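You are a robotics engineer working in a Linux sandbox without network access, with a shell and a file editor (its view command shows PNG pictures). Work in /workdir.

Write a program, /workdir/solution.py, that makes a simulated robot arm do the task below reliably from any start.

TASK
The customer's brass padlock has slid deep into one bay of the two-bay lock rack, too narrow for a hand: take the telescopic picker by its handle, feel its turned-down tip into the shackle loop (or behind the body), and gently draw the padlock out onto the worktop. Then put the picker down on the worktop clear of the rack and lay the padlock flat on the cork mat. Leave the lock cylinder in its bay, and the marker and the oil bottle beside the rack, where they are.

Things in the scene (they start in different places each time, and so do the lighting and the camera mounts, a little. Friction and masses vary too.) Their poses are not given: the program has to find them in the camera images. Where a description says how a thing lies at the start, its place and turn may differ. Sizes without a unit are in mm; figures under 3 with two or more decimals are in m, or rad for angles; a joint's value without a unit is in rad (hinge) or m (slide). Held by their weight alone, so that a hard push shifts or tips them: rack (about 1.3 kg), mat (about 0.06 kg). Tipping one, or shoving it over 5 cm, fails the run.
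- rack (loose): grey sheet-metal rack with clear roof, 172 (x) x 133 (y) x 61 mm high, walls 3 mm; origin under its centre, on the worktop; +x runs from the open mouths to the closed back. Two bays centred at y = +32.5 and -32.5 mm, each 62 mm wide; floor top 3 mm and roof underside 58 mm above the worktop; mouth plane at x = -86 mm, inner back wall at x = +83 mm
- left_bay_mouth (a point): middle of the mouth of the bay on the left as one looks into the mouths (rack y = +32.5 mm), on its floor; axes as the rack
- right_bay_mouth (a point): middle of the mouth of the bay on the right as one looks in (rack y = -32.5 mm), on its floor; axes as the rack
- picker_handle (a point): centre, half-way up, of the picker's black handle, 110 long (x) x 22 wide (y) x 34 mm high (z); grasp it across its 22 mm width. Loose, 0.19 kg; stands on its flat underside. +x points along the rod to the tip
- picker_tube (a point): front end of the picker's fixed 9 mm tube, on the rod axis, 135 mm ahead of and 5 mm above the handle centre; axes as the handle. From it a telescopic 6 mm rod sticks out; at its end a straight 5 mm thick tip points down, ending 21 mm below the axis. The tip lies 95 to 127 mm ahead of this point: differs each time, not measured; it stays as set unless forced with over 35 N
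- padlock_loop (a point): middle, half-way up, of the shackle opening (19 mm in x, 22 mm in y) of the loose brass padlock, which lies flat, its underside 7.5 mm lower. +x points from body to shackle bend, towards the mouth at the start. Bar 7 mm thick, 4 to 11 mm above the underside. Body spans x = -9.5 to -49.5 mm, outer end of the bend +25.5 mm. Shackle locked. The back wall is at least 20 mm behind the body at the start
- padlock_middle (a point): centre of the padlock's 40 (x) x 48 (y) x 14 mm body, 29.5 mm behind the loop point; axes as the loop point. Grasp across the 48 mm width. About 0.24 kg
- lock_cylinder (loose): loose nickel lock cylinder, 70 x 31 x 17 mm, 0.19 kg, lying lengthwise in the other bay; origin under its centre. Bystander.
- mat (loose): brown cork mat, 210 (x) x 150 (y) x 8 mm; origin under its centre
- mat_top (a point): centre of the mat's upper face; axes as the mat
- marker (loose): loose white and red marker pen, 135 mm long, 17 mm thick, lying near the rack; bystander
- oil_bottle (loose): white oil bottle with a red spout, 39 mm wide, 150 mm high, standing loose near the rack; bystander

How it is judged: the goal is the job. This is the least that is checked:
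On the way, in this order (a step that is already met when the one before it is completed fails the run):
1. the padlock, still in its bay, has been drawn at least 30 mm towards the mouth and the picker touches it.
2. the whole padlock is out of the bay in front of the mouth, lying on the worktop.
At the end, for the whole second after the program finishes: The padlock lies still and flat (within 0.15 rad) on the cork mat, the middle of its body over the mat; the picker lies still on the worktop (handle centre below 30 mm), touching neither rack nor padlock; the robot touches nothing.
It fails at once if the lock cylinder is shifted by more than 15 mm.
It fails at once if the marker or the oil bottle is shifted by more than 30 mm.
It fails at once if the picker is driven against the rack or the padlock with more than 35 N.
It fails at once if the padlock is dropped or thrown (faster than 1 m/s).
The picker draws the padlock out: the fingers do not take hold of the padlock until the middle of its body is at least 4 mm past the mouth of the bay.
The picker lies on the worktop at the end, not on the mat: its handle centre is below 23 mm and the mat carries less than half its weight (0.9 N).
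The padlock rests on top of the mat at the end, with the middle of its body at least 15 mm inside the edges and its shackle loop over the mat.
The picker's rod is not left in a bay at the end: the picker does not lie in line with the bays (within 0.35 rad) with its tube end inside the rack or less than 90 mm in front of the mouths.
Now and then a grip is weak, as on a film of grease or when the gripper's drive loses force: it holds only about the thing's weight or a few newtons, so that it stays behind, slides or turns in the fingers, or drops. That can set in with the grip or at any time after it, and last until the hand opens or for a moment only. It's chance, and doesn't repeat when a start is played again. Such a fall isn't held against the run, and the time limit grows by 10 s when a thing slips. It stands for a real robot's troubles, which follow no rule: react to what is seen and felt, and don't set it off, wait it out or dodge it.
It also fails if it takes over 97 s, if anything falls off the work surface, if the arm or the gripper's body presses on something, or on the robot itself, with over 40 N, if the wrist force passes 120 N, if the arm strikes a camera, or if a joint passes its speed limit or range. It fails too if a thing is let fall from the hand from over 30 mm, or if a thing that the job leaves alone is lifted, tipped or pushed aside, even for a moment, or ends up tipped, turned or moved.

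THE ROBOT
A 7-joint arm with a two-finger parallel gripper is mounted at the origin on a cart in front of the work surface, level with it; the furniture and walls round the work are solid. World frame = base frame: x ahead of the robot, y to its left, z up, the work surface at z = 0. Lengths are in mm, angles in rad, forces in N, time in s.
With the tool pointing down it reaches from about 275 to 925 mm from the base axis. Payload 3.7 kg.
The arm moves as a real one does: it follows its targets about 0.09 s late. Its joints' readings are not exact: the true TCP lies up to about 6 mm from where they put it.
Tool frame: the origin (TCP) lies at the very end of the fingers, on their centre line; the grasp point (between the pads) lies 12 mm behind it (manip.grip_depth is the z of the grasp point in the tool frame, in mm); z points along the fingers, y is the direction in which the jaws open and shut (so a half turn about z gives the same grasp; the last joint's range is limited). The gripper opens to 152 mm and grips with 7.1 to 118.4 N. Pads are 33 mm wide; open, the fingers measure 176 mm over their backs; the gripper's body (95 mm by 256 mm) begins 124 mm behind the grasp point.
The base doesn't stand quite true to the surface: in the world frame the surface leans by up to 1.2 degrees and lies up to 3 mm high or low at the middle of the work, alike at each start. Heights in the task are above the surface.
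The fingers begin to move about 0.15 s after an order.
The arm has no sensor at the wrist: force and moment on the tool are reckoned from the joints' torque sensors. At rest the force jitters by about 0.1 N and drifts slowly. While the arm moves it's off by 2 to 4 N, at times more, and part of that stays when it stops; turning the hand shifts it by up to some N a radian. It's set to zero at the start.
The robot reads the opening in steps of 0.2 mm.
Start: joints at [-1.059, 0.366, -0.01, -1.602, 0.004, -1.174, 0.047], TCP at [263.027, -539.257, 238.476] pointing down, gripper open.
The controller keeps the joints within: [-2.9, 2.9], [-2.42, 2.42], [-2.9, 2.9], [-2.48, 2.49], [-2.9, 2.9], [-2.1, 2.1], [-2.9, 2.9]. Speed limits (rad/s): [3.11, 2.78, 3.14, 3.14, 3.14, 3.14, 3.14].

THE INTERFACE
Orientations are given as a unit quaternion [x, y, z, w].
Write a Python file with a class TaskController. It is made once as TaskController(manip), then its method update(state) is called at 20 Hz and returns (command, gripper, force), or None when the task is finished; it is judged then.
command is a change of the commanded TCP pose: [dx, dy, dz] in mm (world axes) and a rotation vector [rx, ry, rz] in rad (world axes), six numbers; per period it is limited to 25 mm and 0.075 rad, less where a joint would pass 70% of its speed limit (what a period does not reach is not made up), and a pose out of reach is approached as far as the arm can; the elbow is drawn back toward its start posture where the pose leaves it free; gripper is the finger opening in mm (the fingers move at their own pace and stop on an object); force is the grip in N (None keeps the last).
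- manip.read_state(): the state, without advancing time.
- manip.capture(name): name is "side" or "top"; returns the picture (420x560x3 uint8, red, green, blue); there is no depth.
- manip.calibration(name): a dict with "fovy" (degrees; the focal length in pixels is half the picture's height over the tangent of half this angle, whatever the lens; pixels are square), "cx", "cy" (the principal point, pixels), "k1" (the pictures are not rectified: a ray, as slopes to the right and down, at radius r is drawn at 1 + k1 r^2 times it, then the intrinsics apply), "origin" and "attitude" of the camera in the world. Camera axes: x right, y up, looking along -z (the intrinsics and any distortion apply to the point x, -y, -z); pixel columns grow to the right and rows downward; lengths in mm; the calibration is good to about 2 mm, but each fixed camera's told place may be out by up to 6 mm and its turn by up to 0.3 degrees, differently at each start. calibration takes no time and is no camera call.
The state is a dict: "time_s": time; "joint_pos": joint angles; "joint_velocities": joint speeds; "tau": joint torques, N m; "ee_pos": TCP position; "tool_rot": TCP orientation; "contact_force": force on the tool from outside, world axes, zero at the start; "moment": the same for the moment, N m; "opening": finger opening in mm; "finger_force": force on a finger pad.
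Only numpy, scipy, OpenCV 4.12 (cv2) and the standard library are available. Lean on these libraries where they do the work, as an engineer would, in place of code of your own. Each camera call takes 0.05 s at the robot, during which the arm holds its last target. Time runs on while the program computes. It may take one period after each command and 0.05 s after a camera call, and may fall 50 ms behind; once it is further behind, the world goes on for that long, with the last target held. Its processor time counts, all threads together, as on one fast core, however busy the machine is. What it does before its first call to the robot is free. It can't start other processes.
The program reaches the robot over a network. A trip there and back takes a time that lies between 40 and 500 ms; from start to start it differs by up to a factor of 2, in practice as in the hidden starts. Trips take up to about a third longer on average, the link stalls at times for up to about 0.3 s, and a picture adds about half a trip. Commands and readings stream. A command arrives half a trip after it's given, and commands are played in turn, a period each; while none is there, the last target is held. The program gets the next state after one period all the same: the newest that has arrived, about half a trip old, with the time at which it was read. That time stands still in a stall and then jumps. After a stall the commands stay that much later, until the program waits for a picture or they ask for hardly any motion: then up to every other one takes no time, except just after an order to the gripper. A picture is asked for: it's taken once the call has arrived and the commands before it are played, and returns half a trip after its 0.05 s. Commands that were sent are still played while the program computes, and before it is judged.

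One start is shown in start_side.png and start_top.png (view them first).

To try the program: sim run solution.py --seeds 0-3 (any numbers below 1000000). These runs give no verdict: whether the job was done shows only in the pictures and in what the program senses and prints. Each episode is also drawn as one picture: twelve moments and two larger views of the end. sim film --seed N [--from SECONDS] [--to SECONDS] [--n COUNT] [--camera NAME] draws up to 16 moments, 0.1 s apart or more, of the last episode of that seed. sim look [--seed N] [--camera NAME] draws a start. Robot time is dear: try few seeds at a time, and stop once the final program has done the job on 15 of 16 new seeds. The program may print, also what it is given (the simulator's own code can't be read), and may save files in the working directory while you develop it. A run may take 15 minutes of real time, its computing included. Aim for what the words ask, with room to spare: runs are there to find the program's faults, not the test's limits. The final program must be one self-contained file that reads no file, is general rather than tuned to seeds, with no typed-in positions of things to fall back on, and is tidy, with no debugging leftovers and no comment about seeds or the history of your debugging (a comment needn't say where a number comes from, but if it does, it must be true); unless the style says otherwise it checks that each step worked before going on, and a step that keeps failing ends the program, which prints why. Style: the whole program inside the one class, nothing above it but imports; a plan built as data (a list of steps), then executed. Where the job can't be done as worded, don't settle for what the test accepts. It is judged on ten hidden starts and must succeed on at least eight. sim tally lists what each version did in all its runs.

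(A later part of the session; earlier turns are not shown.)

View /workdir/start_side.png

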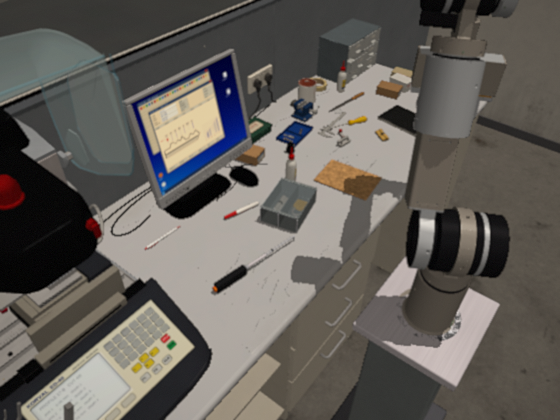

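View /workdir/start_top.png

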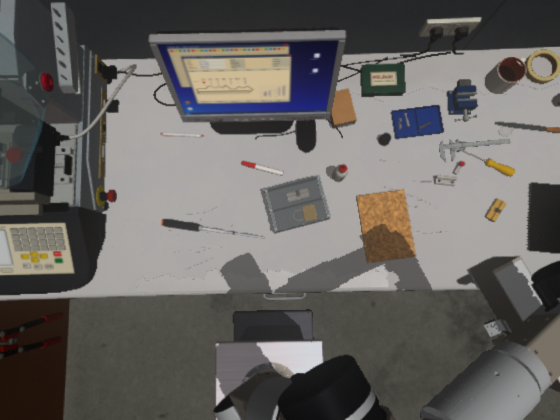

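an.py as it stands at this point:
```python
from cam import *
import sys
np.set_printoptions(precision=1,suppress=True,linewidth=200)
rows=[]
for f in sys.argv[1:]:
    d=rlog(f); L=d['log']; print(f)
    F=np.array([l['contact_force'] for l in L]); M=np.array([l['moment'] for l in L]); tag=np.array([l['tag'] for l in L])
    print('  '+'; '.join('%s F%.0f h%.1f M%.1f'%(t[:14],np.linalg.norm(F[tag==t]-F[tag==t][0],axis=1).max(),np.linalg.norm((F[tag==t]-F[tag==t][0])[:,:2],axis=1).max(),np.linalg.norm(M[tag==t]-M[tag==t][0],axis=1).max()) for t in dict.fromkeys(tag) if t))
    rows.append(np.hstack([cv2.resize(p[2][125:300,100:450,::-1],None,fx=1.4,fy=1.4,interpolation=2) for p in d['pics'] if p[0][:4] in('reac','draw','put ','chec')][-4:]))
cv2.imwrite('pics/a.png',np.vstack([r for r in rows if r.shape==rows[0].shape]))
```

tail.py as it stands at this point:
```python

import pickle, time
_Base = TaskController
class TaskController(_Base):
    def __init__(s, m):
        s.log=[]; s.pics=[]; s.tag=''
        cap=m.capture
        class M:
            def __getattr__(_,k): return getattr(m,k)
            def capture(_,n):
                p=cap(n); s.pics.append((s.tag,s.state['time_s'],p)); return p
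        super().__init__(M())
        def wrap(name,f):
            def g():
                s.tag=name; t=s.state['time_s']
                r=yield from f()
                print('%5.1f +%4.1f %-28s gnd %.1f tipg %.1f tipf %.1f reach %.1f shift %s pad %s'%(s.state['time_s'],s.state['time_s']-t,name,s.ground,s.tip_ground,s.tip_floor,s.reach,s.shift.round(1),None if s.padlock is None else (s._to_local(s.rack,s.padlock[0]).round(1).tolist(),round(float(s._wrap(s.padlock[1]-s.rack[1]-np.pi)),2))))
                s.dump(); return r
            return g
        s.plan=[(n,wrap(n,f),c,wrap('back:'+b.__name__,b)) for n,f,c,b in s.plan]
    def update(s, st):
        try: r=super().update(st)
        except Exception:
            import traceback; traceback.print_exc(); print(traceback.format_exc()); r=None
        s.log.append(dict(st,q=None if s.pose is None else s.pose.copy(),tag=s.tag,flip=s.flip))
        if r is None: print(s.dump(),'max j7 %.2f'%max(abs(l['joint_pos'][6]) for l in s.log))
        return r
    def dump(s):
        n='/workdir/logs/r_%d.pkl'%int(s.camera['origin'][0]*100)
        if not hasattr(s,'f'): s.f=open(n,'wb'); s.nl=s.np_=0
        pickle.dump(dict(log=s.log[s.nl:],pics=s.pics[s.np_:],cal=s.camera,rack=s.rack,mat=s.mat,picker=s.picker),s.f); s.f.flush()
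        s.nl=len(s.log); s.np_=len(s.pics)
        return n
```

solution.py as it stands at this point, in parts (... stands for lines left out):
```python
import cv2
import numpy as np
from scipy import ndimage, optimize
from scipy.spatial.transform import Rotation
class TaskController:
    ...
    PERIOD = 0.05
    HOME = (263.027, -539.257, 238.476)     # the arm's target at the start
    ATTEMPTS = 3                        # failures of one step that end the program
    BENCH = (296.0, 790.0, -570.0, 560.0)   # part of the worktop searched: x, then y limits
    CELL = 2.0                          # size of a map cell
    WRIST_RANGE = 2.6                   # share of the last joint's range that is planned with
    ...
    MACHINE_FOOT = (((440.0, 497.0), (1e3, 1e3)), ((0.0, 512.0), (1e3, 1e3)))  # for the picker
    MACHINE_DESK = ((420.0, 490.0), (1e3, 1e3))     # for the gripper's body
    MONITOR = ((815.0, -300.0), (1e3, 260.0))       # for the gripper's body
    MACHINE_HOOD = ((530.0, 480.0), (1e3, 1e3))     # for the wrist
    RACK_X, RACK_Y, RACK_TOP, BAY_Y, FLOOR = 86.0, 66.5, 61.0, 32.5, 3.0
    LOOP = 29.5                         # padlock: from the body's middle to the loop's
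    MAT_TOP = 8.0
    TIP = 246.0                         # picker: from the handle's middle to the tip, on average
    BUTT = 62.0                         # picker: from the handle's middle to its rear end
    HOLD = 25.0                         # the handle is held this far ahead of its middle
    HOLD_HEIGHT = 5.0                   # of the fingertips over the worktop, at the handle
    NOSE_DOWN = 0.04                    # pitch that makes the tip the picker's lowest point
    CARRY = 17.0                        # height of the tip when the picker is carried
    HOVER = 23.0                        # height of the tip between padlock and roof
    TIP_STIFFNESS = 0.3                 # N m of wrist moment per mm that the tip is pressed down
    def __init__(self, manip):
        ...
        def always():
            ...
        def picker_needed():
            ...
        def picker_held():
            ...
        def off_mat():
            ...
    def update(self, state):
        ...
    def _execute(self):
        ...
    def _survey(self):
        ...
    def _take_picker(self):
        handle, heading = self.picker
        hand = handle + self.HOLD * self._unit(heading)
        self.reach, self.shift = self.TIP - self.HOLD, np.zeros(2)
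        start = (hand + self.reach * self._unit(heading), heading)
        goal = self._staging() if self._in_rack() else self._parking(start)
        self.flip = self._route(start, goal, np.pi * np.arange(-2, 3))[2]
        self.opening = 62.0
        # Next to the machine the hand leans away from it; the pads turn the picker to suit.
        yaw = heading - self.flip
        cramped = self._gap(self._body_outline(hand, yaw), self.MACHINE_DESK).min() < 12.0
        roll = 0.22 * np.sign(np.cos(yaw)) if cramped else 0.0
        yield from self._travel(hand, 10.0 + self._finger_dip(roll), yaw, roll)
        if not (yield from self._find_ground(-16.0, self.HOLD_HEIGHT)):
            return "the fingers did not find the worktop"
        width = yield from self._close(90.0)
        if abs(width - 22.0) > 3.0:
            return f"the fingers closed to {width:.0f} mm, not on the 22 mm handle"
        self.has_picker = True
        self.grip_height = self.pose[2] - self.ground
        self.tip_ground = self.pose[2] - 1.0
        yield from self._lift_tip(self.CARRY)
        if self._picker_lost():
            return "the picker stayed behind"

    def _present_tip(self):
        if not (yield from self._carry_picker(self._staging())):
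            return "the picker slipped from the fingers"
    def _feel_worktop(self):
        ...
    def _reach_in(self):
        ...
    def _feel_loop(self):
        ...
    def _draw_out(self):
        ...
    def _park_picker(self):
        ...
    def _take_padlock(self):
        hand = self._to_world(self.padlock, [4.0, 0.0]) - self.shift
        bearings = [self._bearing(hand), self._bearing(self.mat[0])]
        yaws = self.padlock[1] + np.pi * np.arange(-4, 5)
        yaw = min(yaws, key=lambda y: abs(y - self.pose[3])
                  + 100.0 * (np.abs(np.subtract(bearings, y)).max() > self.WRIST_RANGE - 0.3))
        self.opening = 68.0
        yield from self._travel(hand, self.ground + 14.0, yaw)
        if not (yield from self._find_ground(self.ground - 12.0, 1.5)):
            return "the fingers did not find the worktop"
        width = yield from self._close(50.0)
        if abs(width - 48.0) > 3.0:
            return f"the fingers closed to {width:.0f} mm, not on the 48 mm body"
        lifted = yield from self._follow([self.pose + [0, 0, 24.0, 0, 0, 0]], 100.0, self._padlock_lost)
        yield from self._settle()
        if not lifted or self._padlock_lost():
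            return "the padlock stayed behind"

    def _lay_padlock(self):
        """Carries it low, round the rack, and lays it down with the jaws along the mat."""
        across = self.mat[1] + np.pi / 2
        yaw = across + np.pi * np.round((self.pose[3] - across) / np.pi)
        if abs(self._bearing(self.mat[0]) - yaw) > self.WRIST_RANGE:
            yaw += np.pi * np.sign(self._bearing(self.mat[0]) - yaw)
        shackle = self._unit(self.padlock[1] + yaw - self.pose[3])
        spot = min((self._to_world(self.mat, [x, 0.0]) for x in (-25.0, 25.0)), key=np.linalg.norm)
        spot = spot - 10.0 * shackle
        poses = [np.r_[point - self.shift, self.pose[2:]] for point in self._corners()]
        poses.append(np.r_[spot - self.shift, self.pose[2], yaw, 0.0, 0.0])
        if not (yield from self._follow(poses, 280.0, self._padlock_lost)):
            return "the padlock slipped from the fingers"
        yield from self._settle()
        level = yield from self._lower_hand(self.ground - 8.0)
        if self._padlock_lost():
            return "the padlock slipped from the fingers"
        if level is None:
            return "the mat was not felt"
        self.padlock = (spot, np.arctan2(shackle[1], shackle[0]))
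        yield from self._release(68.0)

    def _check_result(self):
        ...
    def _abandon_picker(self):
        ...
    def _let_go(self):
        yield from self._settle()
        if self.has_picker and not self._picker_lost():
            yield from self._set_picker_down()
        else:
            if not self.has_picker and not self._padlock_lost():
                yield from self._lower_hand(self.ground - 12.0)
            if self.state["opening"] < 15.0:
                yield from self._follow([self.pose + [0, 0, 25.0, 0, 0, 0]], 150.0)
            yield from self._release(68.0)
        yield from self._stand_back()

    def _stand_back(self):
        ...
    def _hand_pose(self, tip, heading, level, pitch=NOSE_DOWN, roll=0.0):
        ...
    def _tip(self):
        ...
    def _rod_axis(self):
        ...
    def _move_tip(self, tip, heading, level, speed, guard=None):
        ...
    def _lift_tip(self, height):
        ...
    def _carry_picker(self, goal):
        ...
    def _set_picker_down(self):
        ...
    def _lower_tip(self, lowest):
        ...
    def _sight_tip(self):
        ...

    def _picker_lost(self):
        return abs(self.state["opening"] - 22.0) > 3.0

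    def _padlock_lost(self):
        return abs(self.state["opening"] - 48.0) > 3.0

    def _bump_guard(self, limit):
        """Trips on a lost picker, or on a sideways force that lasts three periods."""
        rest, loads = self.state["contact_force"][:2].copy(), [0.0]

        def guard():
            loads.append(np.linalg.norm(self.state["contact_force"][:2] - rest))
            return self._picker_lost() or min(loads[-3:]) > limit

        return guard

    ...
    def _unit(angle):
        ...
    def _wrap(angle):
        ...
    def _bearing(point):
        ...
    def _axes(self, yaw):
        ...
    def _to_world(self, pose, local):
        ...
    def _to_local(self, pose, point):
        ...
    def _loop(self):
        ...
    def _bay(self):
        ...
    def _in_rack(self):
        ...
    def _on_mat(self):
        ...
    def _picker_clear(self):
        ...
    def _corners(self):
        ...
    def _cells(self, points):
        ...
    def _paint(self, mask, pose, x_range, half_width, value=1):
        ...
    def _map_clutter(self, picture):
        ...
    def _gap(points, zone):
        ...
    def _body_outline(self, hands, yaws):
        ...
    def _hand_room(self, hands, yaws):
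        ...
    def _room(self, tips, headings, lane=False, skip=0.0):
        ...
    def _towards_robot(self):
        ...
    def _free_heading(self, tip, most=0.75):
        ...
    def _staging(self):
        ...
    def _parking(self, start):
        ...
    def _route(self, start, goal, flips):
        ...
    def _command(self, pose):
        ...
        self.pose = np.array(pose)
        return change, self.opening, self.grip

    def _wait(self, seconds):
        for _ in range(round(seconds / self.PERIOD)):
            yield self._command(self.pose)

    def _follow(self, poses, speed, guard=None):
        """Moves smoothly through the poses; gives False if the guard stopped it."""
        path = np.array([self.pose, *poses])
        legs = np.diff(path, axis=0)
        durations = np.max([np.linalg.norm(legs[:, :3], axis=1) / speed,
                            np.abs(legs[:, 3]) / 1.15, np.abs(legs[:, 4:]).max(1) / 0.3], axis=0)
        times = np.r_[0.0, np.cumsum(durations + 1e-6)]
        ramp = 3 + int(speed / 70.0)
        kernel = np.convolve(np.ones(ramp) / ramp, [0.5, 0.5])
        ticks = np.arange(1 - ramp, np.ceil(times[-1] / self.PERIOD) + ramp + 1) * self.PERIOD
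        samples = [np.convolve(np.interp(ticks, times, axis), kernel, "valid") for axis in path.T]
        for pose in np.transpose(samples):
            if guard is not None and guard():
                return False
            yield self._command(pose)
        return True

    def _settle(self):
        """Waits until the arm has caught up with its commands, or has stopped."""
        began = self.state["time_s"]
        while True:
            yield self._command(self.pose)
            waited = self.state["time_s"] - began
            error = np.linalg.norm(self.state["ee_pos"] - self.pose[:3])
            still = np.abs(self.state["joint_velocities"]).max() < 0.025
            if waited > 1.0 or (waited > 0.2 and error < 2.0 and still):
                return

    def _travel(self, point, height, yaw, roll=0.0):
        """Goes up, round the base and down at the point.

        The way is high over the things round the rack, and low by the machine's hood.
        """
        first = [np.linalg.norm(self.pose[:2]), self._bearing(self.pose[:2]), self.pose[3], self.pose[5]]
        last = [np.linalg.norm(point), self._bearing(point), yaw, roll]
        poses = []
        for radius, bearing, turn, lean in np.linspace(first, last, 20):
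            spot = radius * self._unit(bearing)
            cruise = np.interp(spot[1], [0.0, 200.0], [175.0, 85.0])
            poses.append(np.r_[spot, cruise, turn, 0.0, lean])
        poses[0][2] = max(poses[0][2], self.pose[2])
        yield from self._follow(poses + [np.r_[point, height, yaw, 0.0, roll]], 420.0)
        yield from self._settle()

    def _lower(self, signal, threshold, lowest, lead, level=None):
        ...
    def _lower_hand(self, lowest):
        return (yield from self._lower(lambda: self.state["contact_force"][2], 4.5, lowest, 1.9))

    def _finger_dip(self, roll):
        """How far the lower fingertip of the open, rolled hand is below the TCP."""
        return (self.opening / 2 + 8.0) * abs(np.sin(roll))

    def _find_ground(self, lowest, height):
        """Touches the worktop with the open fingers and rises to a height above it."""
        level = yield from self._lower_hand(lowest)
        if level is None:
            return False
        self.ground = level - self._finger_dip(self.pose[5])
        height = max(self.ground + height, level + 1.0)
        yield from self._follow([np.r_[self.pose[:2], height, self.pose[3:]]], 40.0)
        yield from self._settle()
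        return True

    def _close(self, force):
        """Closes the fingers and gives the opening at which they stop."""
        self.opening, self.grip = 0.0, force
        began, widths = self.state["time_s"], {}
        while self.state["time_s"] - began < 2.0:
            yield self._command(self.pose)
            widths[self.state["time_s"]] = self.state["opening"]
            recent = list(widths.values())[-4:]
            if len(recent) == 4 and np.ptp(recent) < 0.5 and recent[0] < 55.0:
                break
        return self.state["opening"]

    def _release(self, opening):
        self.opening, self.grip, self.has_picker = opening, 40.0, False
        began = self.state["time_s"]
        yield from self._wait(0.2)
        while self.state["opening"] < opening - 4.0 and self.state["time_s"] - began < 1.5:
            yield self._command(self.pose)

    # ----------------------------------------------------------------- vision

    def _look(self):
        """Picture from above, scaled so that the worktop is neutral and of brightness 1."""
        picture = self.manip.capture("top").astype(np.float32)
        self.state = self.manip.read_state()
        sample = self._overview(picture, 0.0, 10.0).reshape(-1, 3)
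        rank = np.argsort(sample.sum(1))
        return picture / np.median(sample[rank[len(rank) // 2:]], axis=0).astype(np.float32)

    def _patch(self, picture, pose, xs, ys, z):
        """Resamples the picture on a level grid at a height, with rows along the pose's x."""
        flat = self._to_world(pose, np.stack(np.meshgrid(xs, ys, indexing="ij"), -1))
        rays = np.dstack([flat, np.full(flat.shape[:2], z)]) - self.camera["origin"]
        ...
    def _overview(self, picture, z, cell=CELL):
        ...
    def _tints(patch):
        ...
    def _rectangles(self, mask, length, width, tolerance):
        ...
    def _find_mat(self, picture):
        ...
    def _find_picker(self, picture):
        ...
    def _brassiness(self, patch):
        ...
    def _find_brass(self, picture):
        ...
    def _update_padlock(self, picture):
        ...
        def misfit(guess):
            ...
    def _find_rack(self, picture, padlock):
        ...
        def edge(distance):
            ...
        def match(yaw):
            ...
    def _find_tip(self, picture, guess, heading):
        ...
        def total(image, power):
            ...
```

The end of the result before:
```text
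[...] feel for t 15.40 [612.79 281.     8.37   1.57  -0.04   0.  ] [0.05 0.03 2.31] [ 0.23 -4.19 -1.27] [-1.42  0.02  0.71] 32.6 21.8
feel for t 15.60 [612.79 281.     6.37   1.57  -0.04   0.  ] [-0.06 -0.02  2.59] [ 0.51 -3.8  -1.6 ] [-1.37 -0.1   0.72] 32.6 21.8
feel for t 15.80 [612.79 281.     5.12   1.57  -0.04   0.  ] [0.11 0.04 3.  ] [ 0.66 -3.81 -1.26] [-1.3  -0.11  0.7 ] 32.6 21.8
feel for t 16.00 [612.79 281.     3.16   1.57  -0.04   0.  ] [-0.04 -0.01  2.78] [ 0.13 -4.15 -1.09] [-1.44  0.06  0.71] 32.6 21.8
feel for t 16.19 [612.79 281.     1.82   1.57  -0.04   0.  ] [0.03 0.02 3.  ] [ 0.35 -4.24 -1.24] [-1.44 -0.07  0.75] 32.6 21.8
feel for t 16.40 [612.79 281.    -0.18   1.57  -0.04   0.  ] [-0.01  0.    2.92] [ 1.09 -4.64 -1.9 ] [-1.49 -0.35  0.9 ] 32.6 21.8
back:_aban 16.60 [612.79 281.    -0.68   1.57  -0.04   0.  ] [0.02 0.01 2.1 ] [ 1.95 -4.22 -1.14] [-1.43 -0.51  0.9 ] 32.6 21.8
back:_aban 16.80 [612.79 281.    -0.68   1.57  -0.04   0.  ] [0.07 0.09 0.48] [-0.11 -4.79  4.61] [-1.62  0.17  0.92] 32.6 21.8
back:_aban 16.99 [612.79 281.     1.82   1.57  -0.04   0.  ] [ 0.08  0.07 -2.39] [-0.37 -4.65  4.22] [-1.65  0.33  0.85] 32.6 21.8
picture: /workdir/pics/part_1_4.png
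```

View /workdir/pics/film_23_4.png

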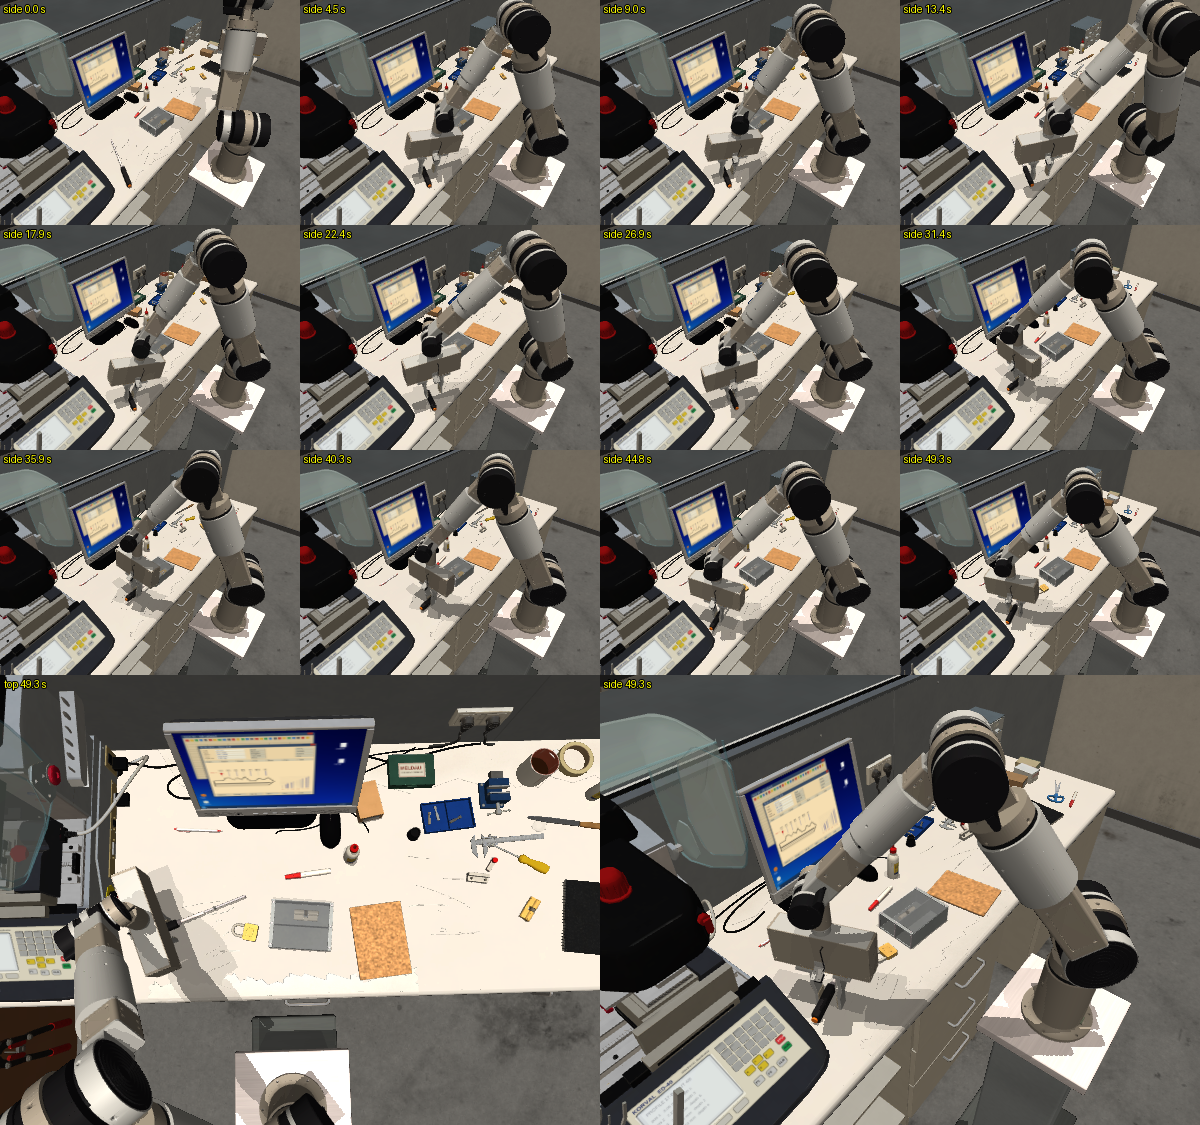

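```bash
cd /workdir; python3 - <<'E'
s=open('/workdir/solution.py').read()
def rep(a,b,n=1):
    global s
    assert s.count(a)==n,(a,s.count(a))
    s=s.replace(a,b)
a=s.index("    def _find_ground"); b=s.index("    # ----------------------------------------------------------------- vision")
s=s[:a]+'''    def _find_ground(self, lowest, height):
        """Touches the worktop with the open fingers and goes to a height above it.

        The joints stick when they reverse, so the hand first lifts well clear.
        """
        level = yield from self._lower_hand(lowest)
        if level is None:
            return False
        self.ground = level - self._finger_dip(self.pose[5])
        yield from self._go_to_height(level + 11.0, 150.0)
        if not (yield from self._wait_for(lambda: self.state["ee_pos"][2] > level + 3.0, 2.0)):
            return False
        target = max(self.ground + height, level + 2.0)
        yield from self._go_to_height(target, 40.0)
        yield from self._wait(0.15)
        yield from self._wait_for(lambda: abs(self.state["ee_pos"][2] - target) < 1.5, 1.2)
        return True

    def _close(self, force):
        """Closes the fingers and gives the opening at which they stop."""
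        self.opening, self.grip = 0.0, force
        widths = {}

        def stopped():
            widths[self.state["time_s"]] = self.state["opening"]
            recent = list(widths.values())[-4:]
            return len(recent) == 4 and np.ptp(recent) < 0.5 and recent[0] < 55.0

        yield from self._wait_for(stopped, 2.0)
        return self.state["opening"]

    def _release(self, opening):
        """Opens the fingers and lifts them off whatever they stand on."""
        self.opening, self.grip, self.has_picker = opening, 40.0, False
        yield from self._wait(0.25)
        yield from self._go_to_height(self.pose[2] + 15.0, 120.0)
        yield from self._wait_for(lambda: self.state["opening"] > opening - 4.0, 1.5)

'''+s[b:]
a=s.index("    def _settle"); b=s.index("    def _travel")
s=s[:a]+'''    def _go_to_height(self, height, speed, guard=None):
        return (yield from self._follow([np.r_[self.pose[:2], height, self.pose[3:]]], speed, guard))

    def _settle(self):
        """Waits until the arm has caught up with its commands, but not for ever."""
        def resting():
            return (np.linalg.norm(self.state["ee_pos"] - self.pose[:3]) < 2.0
                    and np.abs(self.state["joint_velocities"]).max() < 0.03)

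        yield from self._wait(0.2)
        yield from self._wait_for(resting, 0.8)

'''+s[b:]
rep('''    def _follow(self''','''    def _wait_for(self, condition, seconds):
        """Holds still until the condition is met; gives False if the time runs out first."""
        end = self.state["time_s"] + seconds
        while not condition():
            if self.state["time_s"] > end:
                return False
            yield self._command(self.pose)
        return True

    def _follow(self''')
rep('''        cramped = self._gap(self._body_outline(hand, yaw), self.MACHINE_DESK).min() < 12.0
        roll = 0.22 * np.sign(np.cos(yaw)) if cramped else 0.0
''','''        gap = self._gap(self._body_outline(hand, yaw), self.MACHINE_DESK).min()
        roll = np.interp(gap, [-35.0, 10.0], [0.22, 0.0]) * np.sign(np.cos(yaw))
''')
rep('''        if abs(width - 22.0) > 3.0:
            return f"the fingers closed to {width:.0f} mm, not on the 22 mm handle"
        self.has_picker = True
        self.grip_height = self.pose[2] - self.ground
        self.tip_ground = self.pose[2] - 1.0
''','''        if self._picker_lost():
            return f"the fingers closed to {width:.0f} mm, not on the 22 mm handle"
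        self.has_picker = True
        self.grip_height = self.state["ee_pos"][2] - self.ground
        self.tip_ground = self.state["ee_pos"][2] - 1.0
''')
rep('''return abs(self.state["opening"] - 22.0) > 3.0''','''return not 19.0 < self.state["opening"] < 28.0''')
rep("self._find_ground(self.ground - 12.0, 1.5)","self._find_ground(self.ground - 12.0, 2.0)")
rep("self._follow([self.pose + [0, 0, 24.0, 0, 0, 0]], 100.0, self._padlock_lost)","self._go_to_height(self.pose[2] + 24.0, 100.0, self._padlock_lost)")
rep('''        if not lifted or self._padlock_lost():
            return "the padlock stayed behind"
''','''        if not lifted or self._padlock_slipping():
            return "the grip does not hold the padlock"
''')
rep('''        if not (yield from self._follow(poses, 280.0, self._padlock_lost)):
            return "the padlock slipped from the fingers"
''','''        if not (yield from self._follow(poses, 280.0, self._padlock_slipping)):
            return "the grip on the padlock gave way"
''')
rep('''    def _bump_guard(''','''    def _padlock_slipping(self):
        return self._padlock_lost() or self.state["finger_force"] < 0.5 * self.grip

    def _bump_guard(''')
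rep("self._follow([self.pose + [0, 0, 25.0, 0, 0, 0]], 150.0)","self._go_to_height(self.pose[2] + 25.0, 150.0)")
open('/workdir/solution.py','w').write(s)
t=open('/workdir/tail.py').read()
t=t.replace("        if r is None: print(","        if len(s.log)%5==0: s.dump()\n        if r is None: print(")
t=t.replace("reach %.1f shift","open %.1f reach %.1f shift").replace("s.tip_floor,s.reach","s.tip_floor,s.state['opening'],s.reach")
open('/workdir/tail.py','w').write(t)
E
rm logs/r_*; cat solution.py tail.py > dev.py; sim run dev.py --seeds 4,127,7,110; python3 an.py logs/r_*
```

View /workdir/pics/a.png

```text
seed 4: ran (48.59 s, 0.66 s of it while the program computed)
  peaks (forces smoothed over 0.04 s; joint_speed as a share of its limit): {'wrist_N': 56.26, 'joint_speed': 0.33}
  printed:
      0.2 + 0.2 survey the bench             gnd 0.0 tipg 0.0 tipf 0.0 open 152.5 reach 0.0 shift [0. 0.] pad ([36.4, -32.2], -0.06)
     10.5 +10.3 take the picker              gnd -6.3 tipg -1.9 tipf 0.0 open 22.2 reach 221.0 shift [0. 0.] pad ([36.4, -32.2], -0.06)
     12.2 + 1.7 bring the tip to the mouth   gnd -6.3 tipg -1.9 tipf 0.0 open 22.2 reach 221.0 shift [0. 0.] pad ([36.4, -32.2], -0.06)
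     17.4 + 5.2 feel for the worktop         gnd -6.3 tipg -1.2 tipf 0.0 open 22.0 reach 221.0 shift [0. 0.] pad ([36.4, -32.2], -0.06)
     19.6 + 2.2 reach into the bay           gnd -6.3 tipg -1.2 tipf 0.0 open 22.0 reach 239.5 shift [-8.5  0.9] pad ([36.4, -32.2], -0.06)
     22.6 + 3.0 feel into the loop           gnd -6.3 tipg -1.2 tipf 2.7 open 22.0 reach 239.5 shift [-8.5  0.9] pad ([36.4, -32.2], -0.06)
     27.5 + 4.9 draw the padlock out         gnd -6.3 tipg -1.2 tipf 2.7 open 22.0 reach 239.5 shift [-8.5  0.9] pad ([-142.1, -27.2], -0.12)
     32.2 + 4.7 put the picker down          gnd -6.3 tipg -1.2 tipf 2.7 open 62.0 reach 239.5 shift [-8.5  0.9] pad ([-142.0, -27.3], -0.12)
     39.6 + 7.4 take the padlock             gnd -2.6 tipg -1.2 tipf 2.7 open 47.8 reach 239.5 shift [-8.5  0.9] pad ([-142.0, -27.3], -0.12)
     44.4 + 4.8 lay the padlock on the mat   gnd -2.6 tipg -1.2 tipf 2.7 open 67.9 reach 239.5 shift [-8.5  0.9] pad ([244.1, -45.9], 0.2)
     47.2 + 2.8 check the result             gnd -2.6 tipg -1.2 tipf 2.7 open 68.1 reach 239.5 shift [-8.5  0.9] pad ([245.7, -45.3], 0.24)
    47.2 s: the padlock is on the mat and the picker is down.
    /workdir/logs/r_39189.pkl max j7 2.18
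seed 127: ran (51.9 s, 1.2 s of it while the program computed)
  peaks (forces smoothed over 0.04 s; joint_speed as a share of its limit): {'wrist_N': 33.6, 'joint_speed': 0.44}
  printed:
      0.3 + 0.3 survey the bench             gnd 0.0 tipg 0.0 tipf 0.0 open 146.3 reach 0.0 shift [0. 0.] pad ([23.3, 32.9], 0.04)
     10.4 +10.2 take the picker              gnd -6.2 tipg 3.3 tipf 0.0 open 24.6 reach 221.0 shift [0. 0.] pad ([23.3, 32.9], 0.04)
     12.1 + 1.7 bring the tip to the mouth   gnd -6.2 tipg 3.3 tipf 0.0 open 24.6 reach 221.0 shift [0. 0.] pad ([23.3, 32.9], 0.04)
     16.8 + 4.7 feel for the worktop         gnd -6.2 tipg 8.5 tipf 0.0 open 21.6 reach 221.0 shift [0. 0.] pad ([23.3, 32.9], 0.05)
     18.9 + 2.2 reach into the bay           gnd -6.2 tipg 8.5 tipf 0.0 open 21.6 reach 219.0 shift [0. 0.] pad ([23.3, 32.9], 0.05)
     22.4 + 3.4 feel into the loop           gnd -6.2 tipg 8.5 tipf 10.1 open 21.6 reach 219.0 shift [0. 0.] pad ([23.3, 32.9], 0.05)
     27.2 + 4.8 draw the padlock out         gnd -6.2 tipg 8.5 tipf 10.1 open 21.6 reach 219.0 shift [0. 0.] pad ([-141.9, 26.7], 0.12)
     35.7 + 8.5 put the picker down          gnd -6.2 tipg 8.5 tipf 10.1 open 62.0 reach 219.0 shift [0. 0.] pad ([-141.9, 26.7], 0.12)
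     42.1 + 6.4 take the padlock             gnd -2.8 tipg 8.5 tipf 10.1 open 47.8 reach 219.0 shift [0. 0.] pad ([-141.9, 26.7], 0.12)
     47.5 + 5.4 lay the padlock on the mat   gnd -2.8 tipg 8.5 tipf 10.1 open 67.9 reach 219.0 shift [0. 0.] pad ([345.5, -87.8], -0.3)
     50.5 + 3.0 check the result             gnd -2.8 tipg 8.5 tipf 10.1 open 68.1 reach 219.0 shift [0. 0.] pad ([350.9, -88.5], -0.28)
    50.5 s: the padlock is on the mat and the picker is down.
    /workdir/logs/r_39211.pkl max j7 1.94
seed 7: ran (47.29 s, 0.61 s of it while the program computed)
  peaks (forces smoothed over 0.04 s; joint_speed as a share of its limit): {'wrist_N': 39.32, 'joint_speed': 0.34}
  printed:
      0.2 + 0.2 survey the bench             gnd 0.0 tipg 0.0 tipf 0.0 open 152.5 reach 0.0 shift [0. 0.] pad ([32.7, -32.4], 0.04)
      9.3 + 9.2 take the picker              gnd -3.7 tipg 0.3 tipf 0.0 open 21.6 reach 221.0 shift [0. 0.] pad ([32.7, -32.4], 0.04)
     11.8 + 2.5 bring the tip to the mouth   gnd -3.7 tipg 0.3 tipf 0.0 open 21.6 reach 221.0 shift [0. 0.] pad ([32.7, -32.4], 0.04)
     16.2 + 4.4 feel for the worktop         gnd -3.7 tipg 9.5 tipf 0.0 open 21.6 reach 221.0 shift [0. 0.] pad ([32.8, -32.4], 0.04)
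     18.4 + 2.2 reach into the bay           gnd -3.7 tipg 9.5 tipf 0.0 open 21.6 reach 231.5 shift [-2. -0.] pad ([32.8, -32.4], 0.04)
     21.7 + 3.3 feel into the loop           gnd -3.7 tipg 9.5 tipf 13.9 open 21.6 reach 231.5 shift [-2. -0.] pad ([32.8, -32.4], 0.04)
     26.6 + 4.8 draw the padlock out         gnd -3.7 tipg 9.5 tipf 13.9 open 21.6 reach 231.5 shift [-2. -0.] pad ([-140.6, -27.9], -0.1)
     32.2 + 5.7 put the picker down          gnd -3.7 tipg 9.5 tipf 13.9 open 62.0 reach 231.5 shift [-2. -0.] pad ([-140.6, -27.9], -0.09)
     38.4 + 6.2 take the padlock             gnd -1.1 tipg 9.5 tipf 13.9 open 47.8 reach 231.5 shift [-2. -0.] pad ([-140.6, -27.9], -0.09)
     43.1 + 4.7 lay the padlock on the mat   gnd -1.1 tipg 9.5 tipf 13.9 open 68.1 reach 231.5 shift [-2. -0.] pad ([194.8, -105.0], -0.08)
     46.0 + 2.9 check the result             gnd -1.1 tipg 9.5 tipf 13.9 open 68.1 reach 231.5 shift [-2. -0.] pad ([199.7, -102.4], -0.07)
    46.0 s: the padlock is on the mat and the picker is down.
    /workdir/logs/r_39102.pkl max j7 2.26
seed 110: ran (71.24 s, 0.96 s of it while the program computed)
  peaks (forces smoothed over 0.04 s; joint_speed as a share of its limit): {'wrist_N': 32.62, 'joint_speed': 0.25}
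  printed:
      0.2 + 0.2 survey the bench             gnd 0.0 tipg 0.0 tipf 0.0 open 152.5 reach 0.0 shift [0. 0.] pad ([21.9, 34.1], 0.04)
      9.0 + 8.9 take the picker              gnd -5.8 tipg -2.0 tipf 0.0 open 21.6 reach 221.0 shift [0. 0.] pad ([21.9, 34.1], 0.04)
     10.0 + 1.0 bring the tip to the mouth   gnd -5.8 tipg -2.0 tipf 0.0 open 21.6 reach 221.0 shift [0. 0.] pad ([21.9, 34.1], 0.04)
     14.1 + 4.1 feel for the worktop         gnd -5.8 tipg -1.6 tipf 0.0 open 21.6 reach 221.0 shift [0. 0.] pad ([21.9, 34.1], 0.04)
     16.3 + 2.2 reach into the bay           gnd -5.8 tipg -1.6 tipf 0.0 open 21.6 reach 221.0 shift [0. 0.] pad ([21.9, 34.1], 0.04)
    16.3 s: could not reach into the bay: the rod is not to be seen in the bay
     25.0 + 8.7 back:_abandon_picker         gnd -5.8 tipg -1.6 tipf 0.0 open 62.0 reach 221.0 shift [0. 0.] pad ([21.9, 34.1], 0.04)
     25.2 + 0.2 survey the bench             gnd -5.8 tipg -1.6 tipf 0.0 open 62.0 reach 221.0 shift [0. 0.] pad ([21.9, 34.1], 0.04)
     32.8 + 7.6 take the picker              gnd -6.1 tipg -1.9 tipf 0.0 open 21.6 reach 221.0 shift [0. 0.] pad ([21.9, 34.1], 0.04)
     33.4 + 0.5 bring the tip to the mouth   gnd -6.1 tipg -1.9 tipf 0.0 open 21.6 reach 221.0 shift [0. 0.] pad ([21.9, 34.1], 0.04)
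     36.9 + 3.5 feel for the worktop         gnd -6.1 tipg -1.5 tipf 0.0 open 21.6 reach 221.0 shift [0. 0.] pad ([21.9, 34.0], 0.04)
     38.9 + 2.1 reach into the bay           gnd -6.1 tipg -1.5 tipf 0.0 open 21.6 reach 221.0 shift [0. 0.] pad ([21.9, 34.0], 0.04)
    38.9 s: could not reach into the bay: the rod is not to be seen in the bay
     47.7 + 8.8 back:_abandon_picker         gnd -6.1 tipg -1.5 tipf 0.0 open 62.0 reach 221.0 shift [0. 0.] pad ([21.9, 34.0], 0.04)
     48.0 + 0.2 survey the bench             gnd -6.1 tipg -1.5 tipf 0.0 open 62.0 reach 221.0 shift [0. 0.] pad ([21.9, 34.1], 0.04)
     55.0 + 7.0 take the picker              gnd -6.1 tipg -2.2 tipf 0.0 open 21.6 reach 221.0 shift [0. 0.] pad ([21.9, 34.1], 0.04)
     55.6 + 0.5 bring the tip to the mouth   gnd -6.1 tipg -2.2 tipf 0.0 open 21.6 reach 221.0 shift [0. 0.] pad ([21.9, 34.1], 0.04)
     59.1 + 3.5 feel for the worktop         gnd -6.1 tipg -1.6 tipf 0.0 open 21.6 reach 221.0 shift [0. 0.] pad ([21.9, 34.1], 0.04)
     61.1 + 2.1 reach into the bay           gnd -6.1 tipg -1.6 tipf 0.0 open 21.6 reach 221.0 shift [0. 0.] pad ([21.9, 34.1], 0.04)
    61.1 s: could not reach into the bay: the rod is not to be seen in the bay
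     69.8 + 8.6 back:_abandon_picker         gnd -6.1 tipg -1.6 tipf 0.0 open 62.0 reach 221.0 shift [0. 0.] pad ([21.9, 34.1], 0.04)
    Stopped: 'reach into the bay' failed 3 times, last because the rod is not to be seen in the bay.
    /workdir/logs/r_36658.pkl max j7 2.27
seed 4 drawn, picture: /workdir/pics/film_27_4.png
seed 7 drawn, picture: /workdir/pics/film_27_7.png
seed 110 drawn, picture: /workdir/pics/film_27_110.png
seed 127 drawn, picture: /workdir/pics/film_27_127.png
4 run
logs/r_36658.pkl
  survey the ben F1 h0.5 M0.1; take the picke F35 h7.6 M2.8; bring the tip  F6 h5.2 M0.8; feel for the w F9 h3.6 M1.1; reach into the F3 h2.7 M0.5; back:_abandon_ F31 h5.0 M1.7
logs/r_39102.pkl
  survey the ben F0 h0.0 M0.0; take the picke F42 h12.3 M2.6; bring the tip  F5 h4.4 M0.6; feel for the w F6 h5.8 M1.5; reach into the F2 h2.3 M0.3; feel into the  F3 h2.2 M0.4; draw the padlo F6 h3.9 M0.8; put the picker F19 h5.7 M1.1; take the padlo F27 h6.5 M0.9; lay the padloc F21 h5.0 M0.7; check the resu F7 h4.1 M0.4
logs/r_39189.pkl
  survey the ben F0 h0.0 M0.0; take the picke F36 h9.3 M2.7; bring the tip  F13 h5.9 M1.3; feel for the w F6 h3.3 M0.7; reach into the F3 h3.1 M0.4; feel into the  F3 h2.2 M0.4; draw the padlo F6 h4.5 M1.1; put the picker F18 h4.6 M0.8; take the padlo F58 h15.0 M2.2; lay the padloc F34 h7.2 M2.1; check the resu F6 h3.8 M0.4
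logs/r_39211.pkl
  survey the ben F0 h0.0 M0.0; take the picke F35 h12.0 M2.9; bring the tip  F5 h4.1 M0.8; feel for the w F7 h4.4 M1.8; reach into the F3 h2.1 M0.2; feel into the  F4 h2.4 M0.3; draw the padlo F6 h4.8 M1.4; put the picker F32 h6.5 M2.8; take the padlo F35 h5.3 M1.1; lay the padloc F31 h8.5 M2.2; check the resu F7 h3.9 M0.4
```

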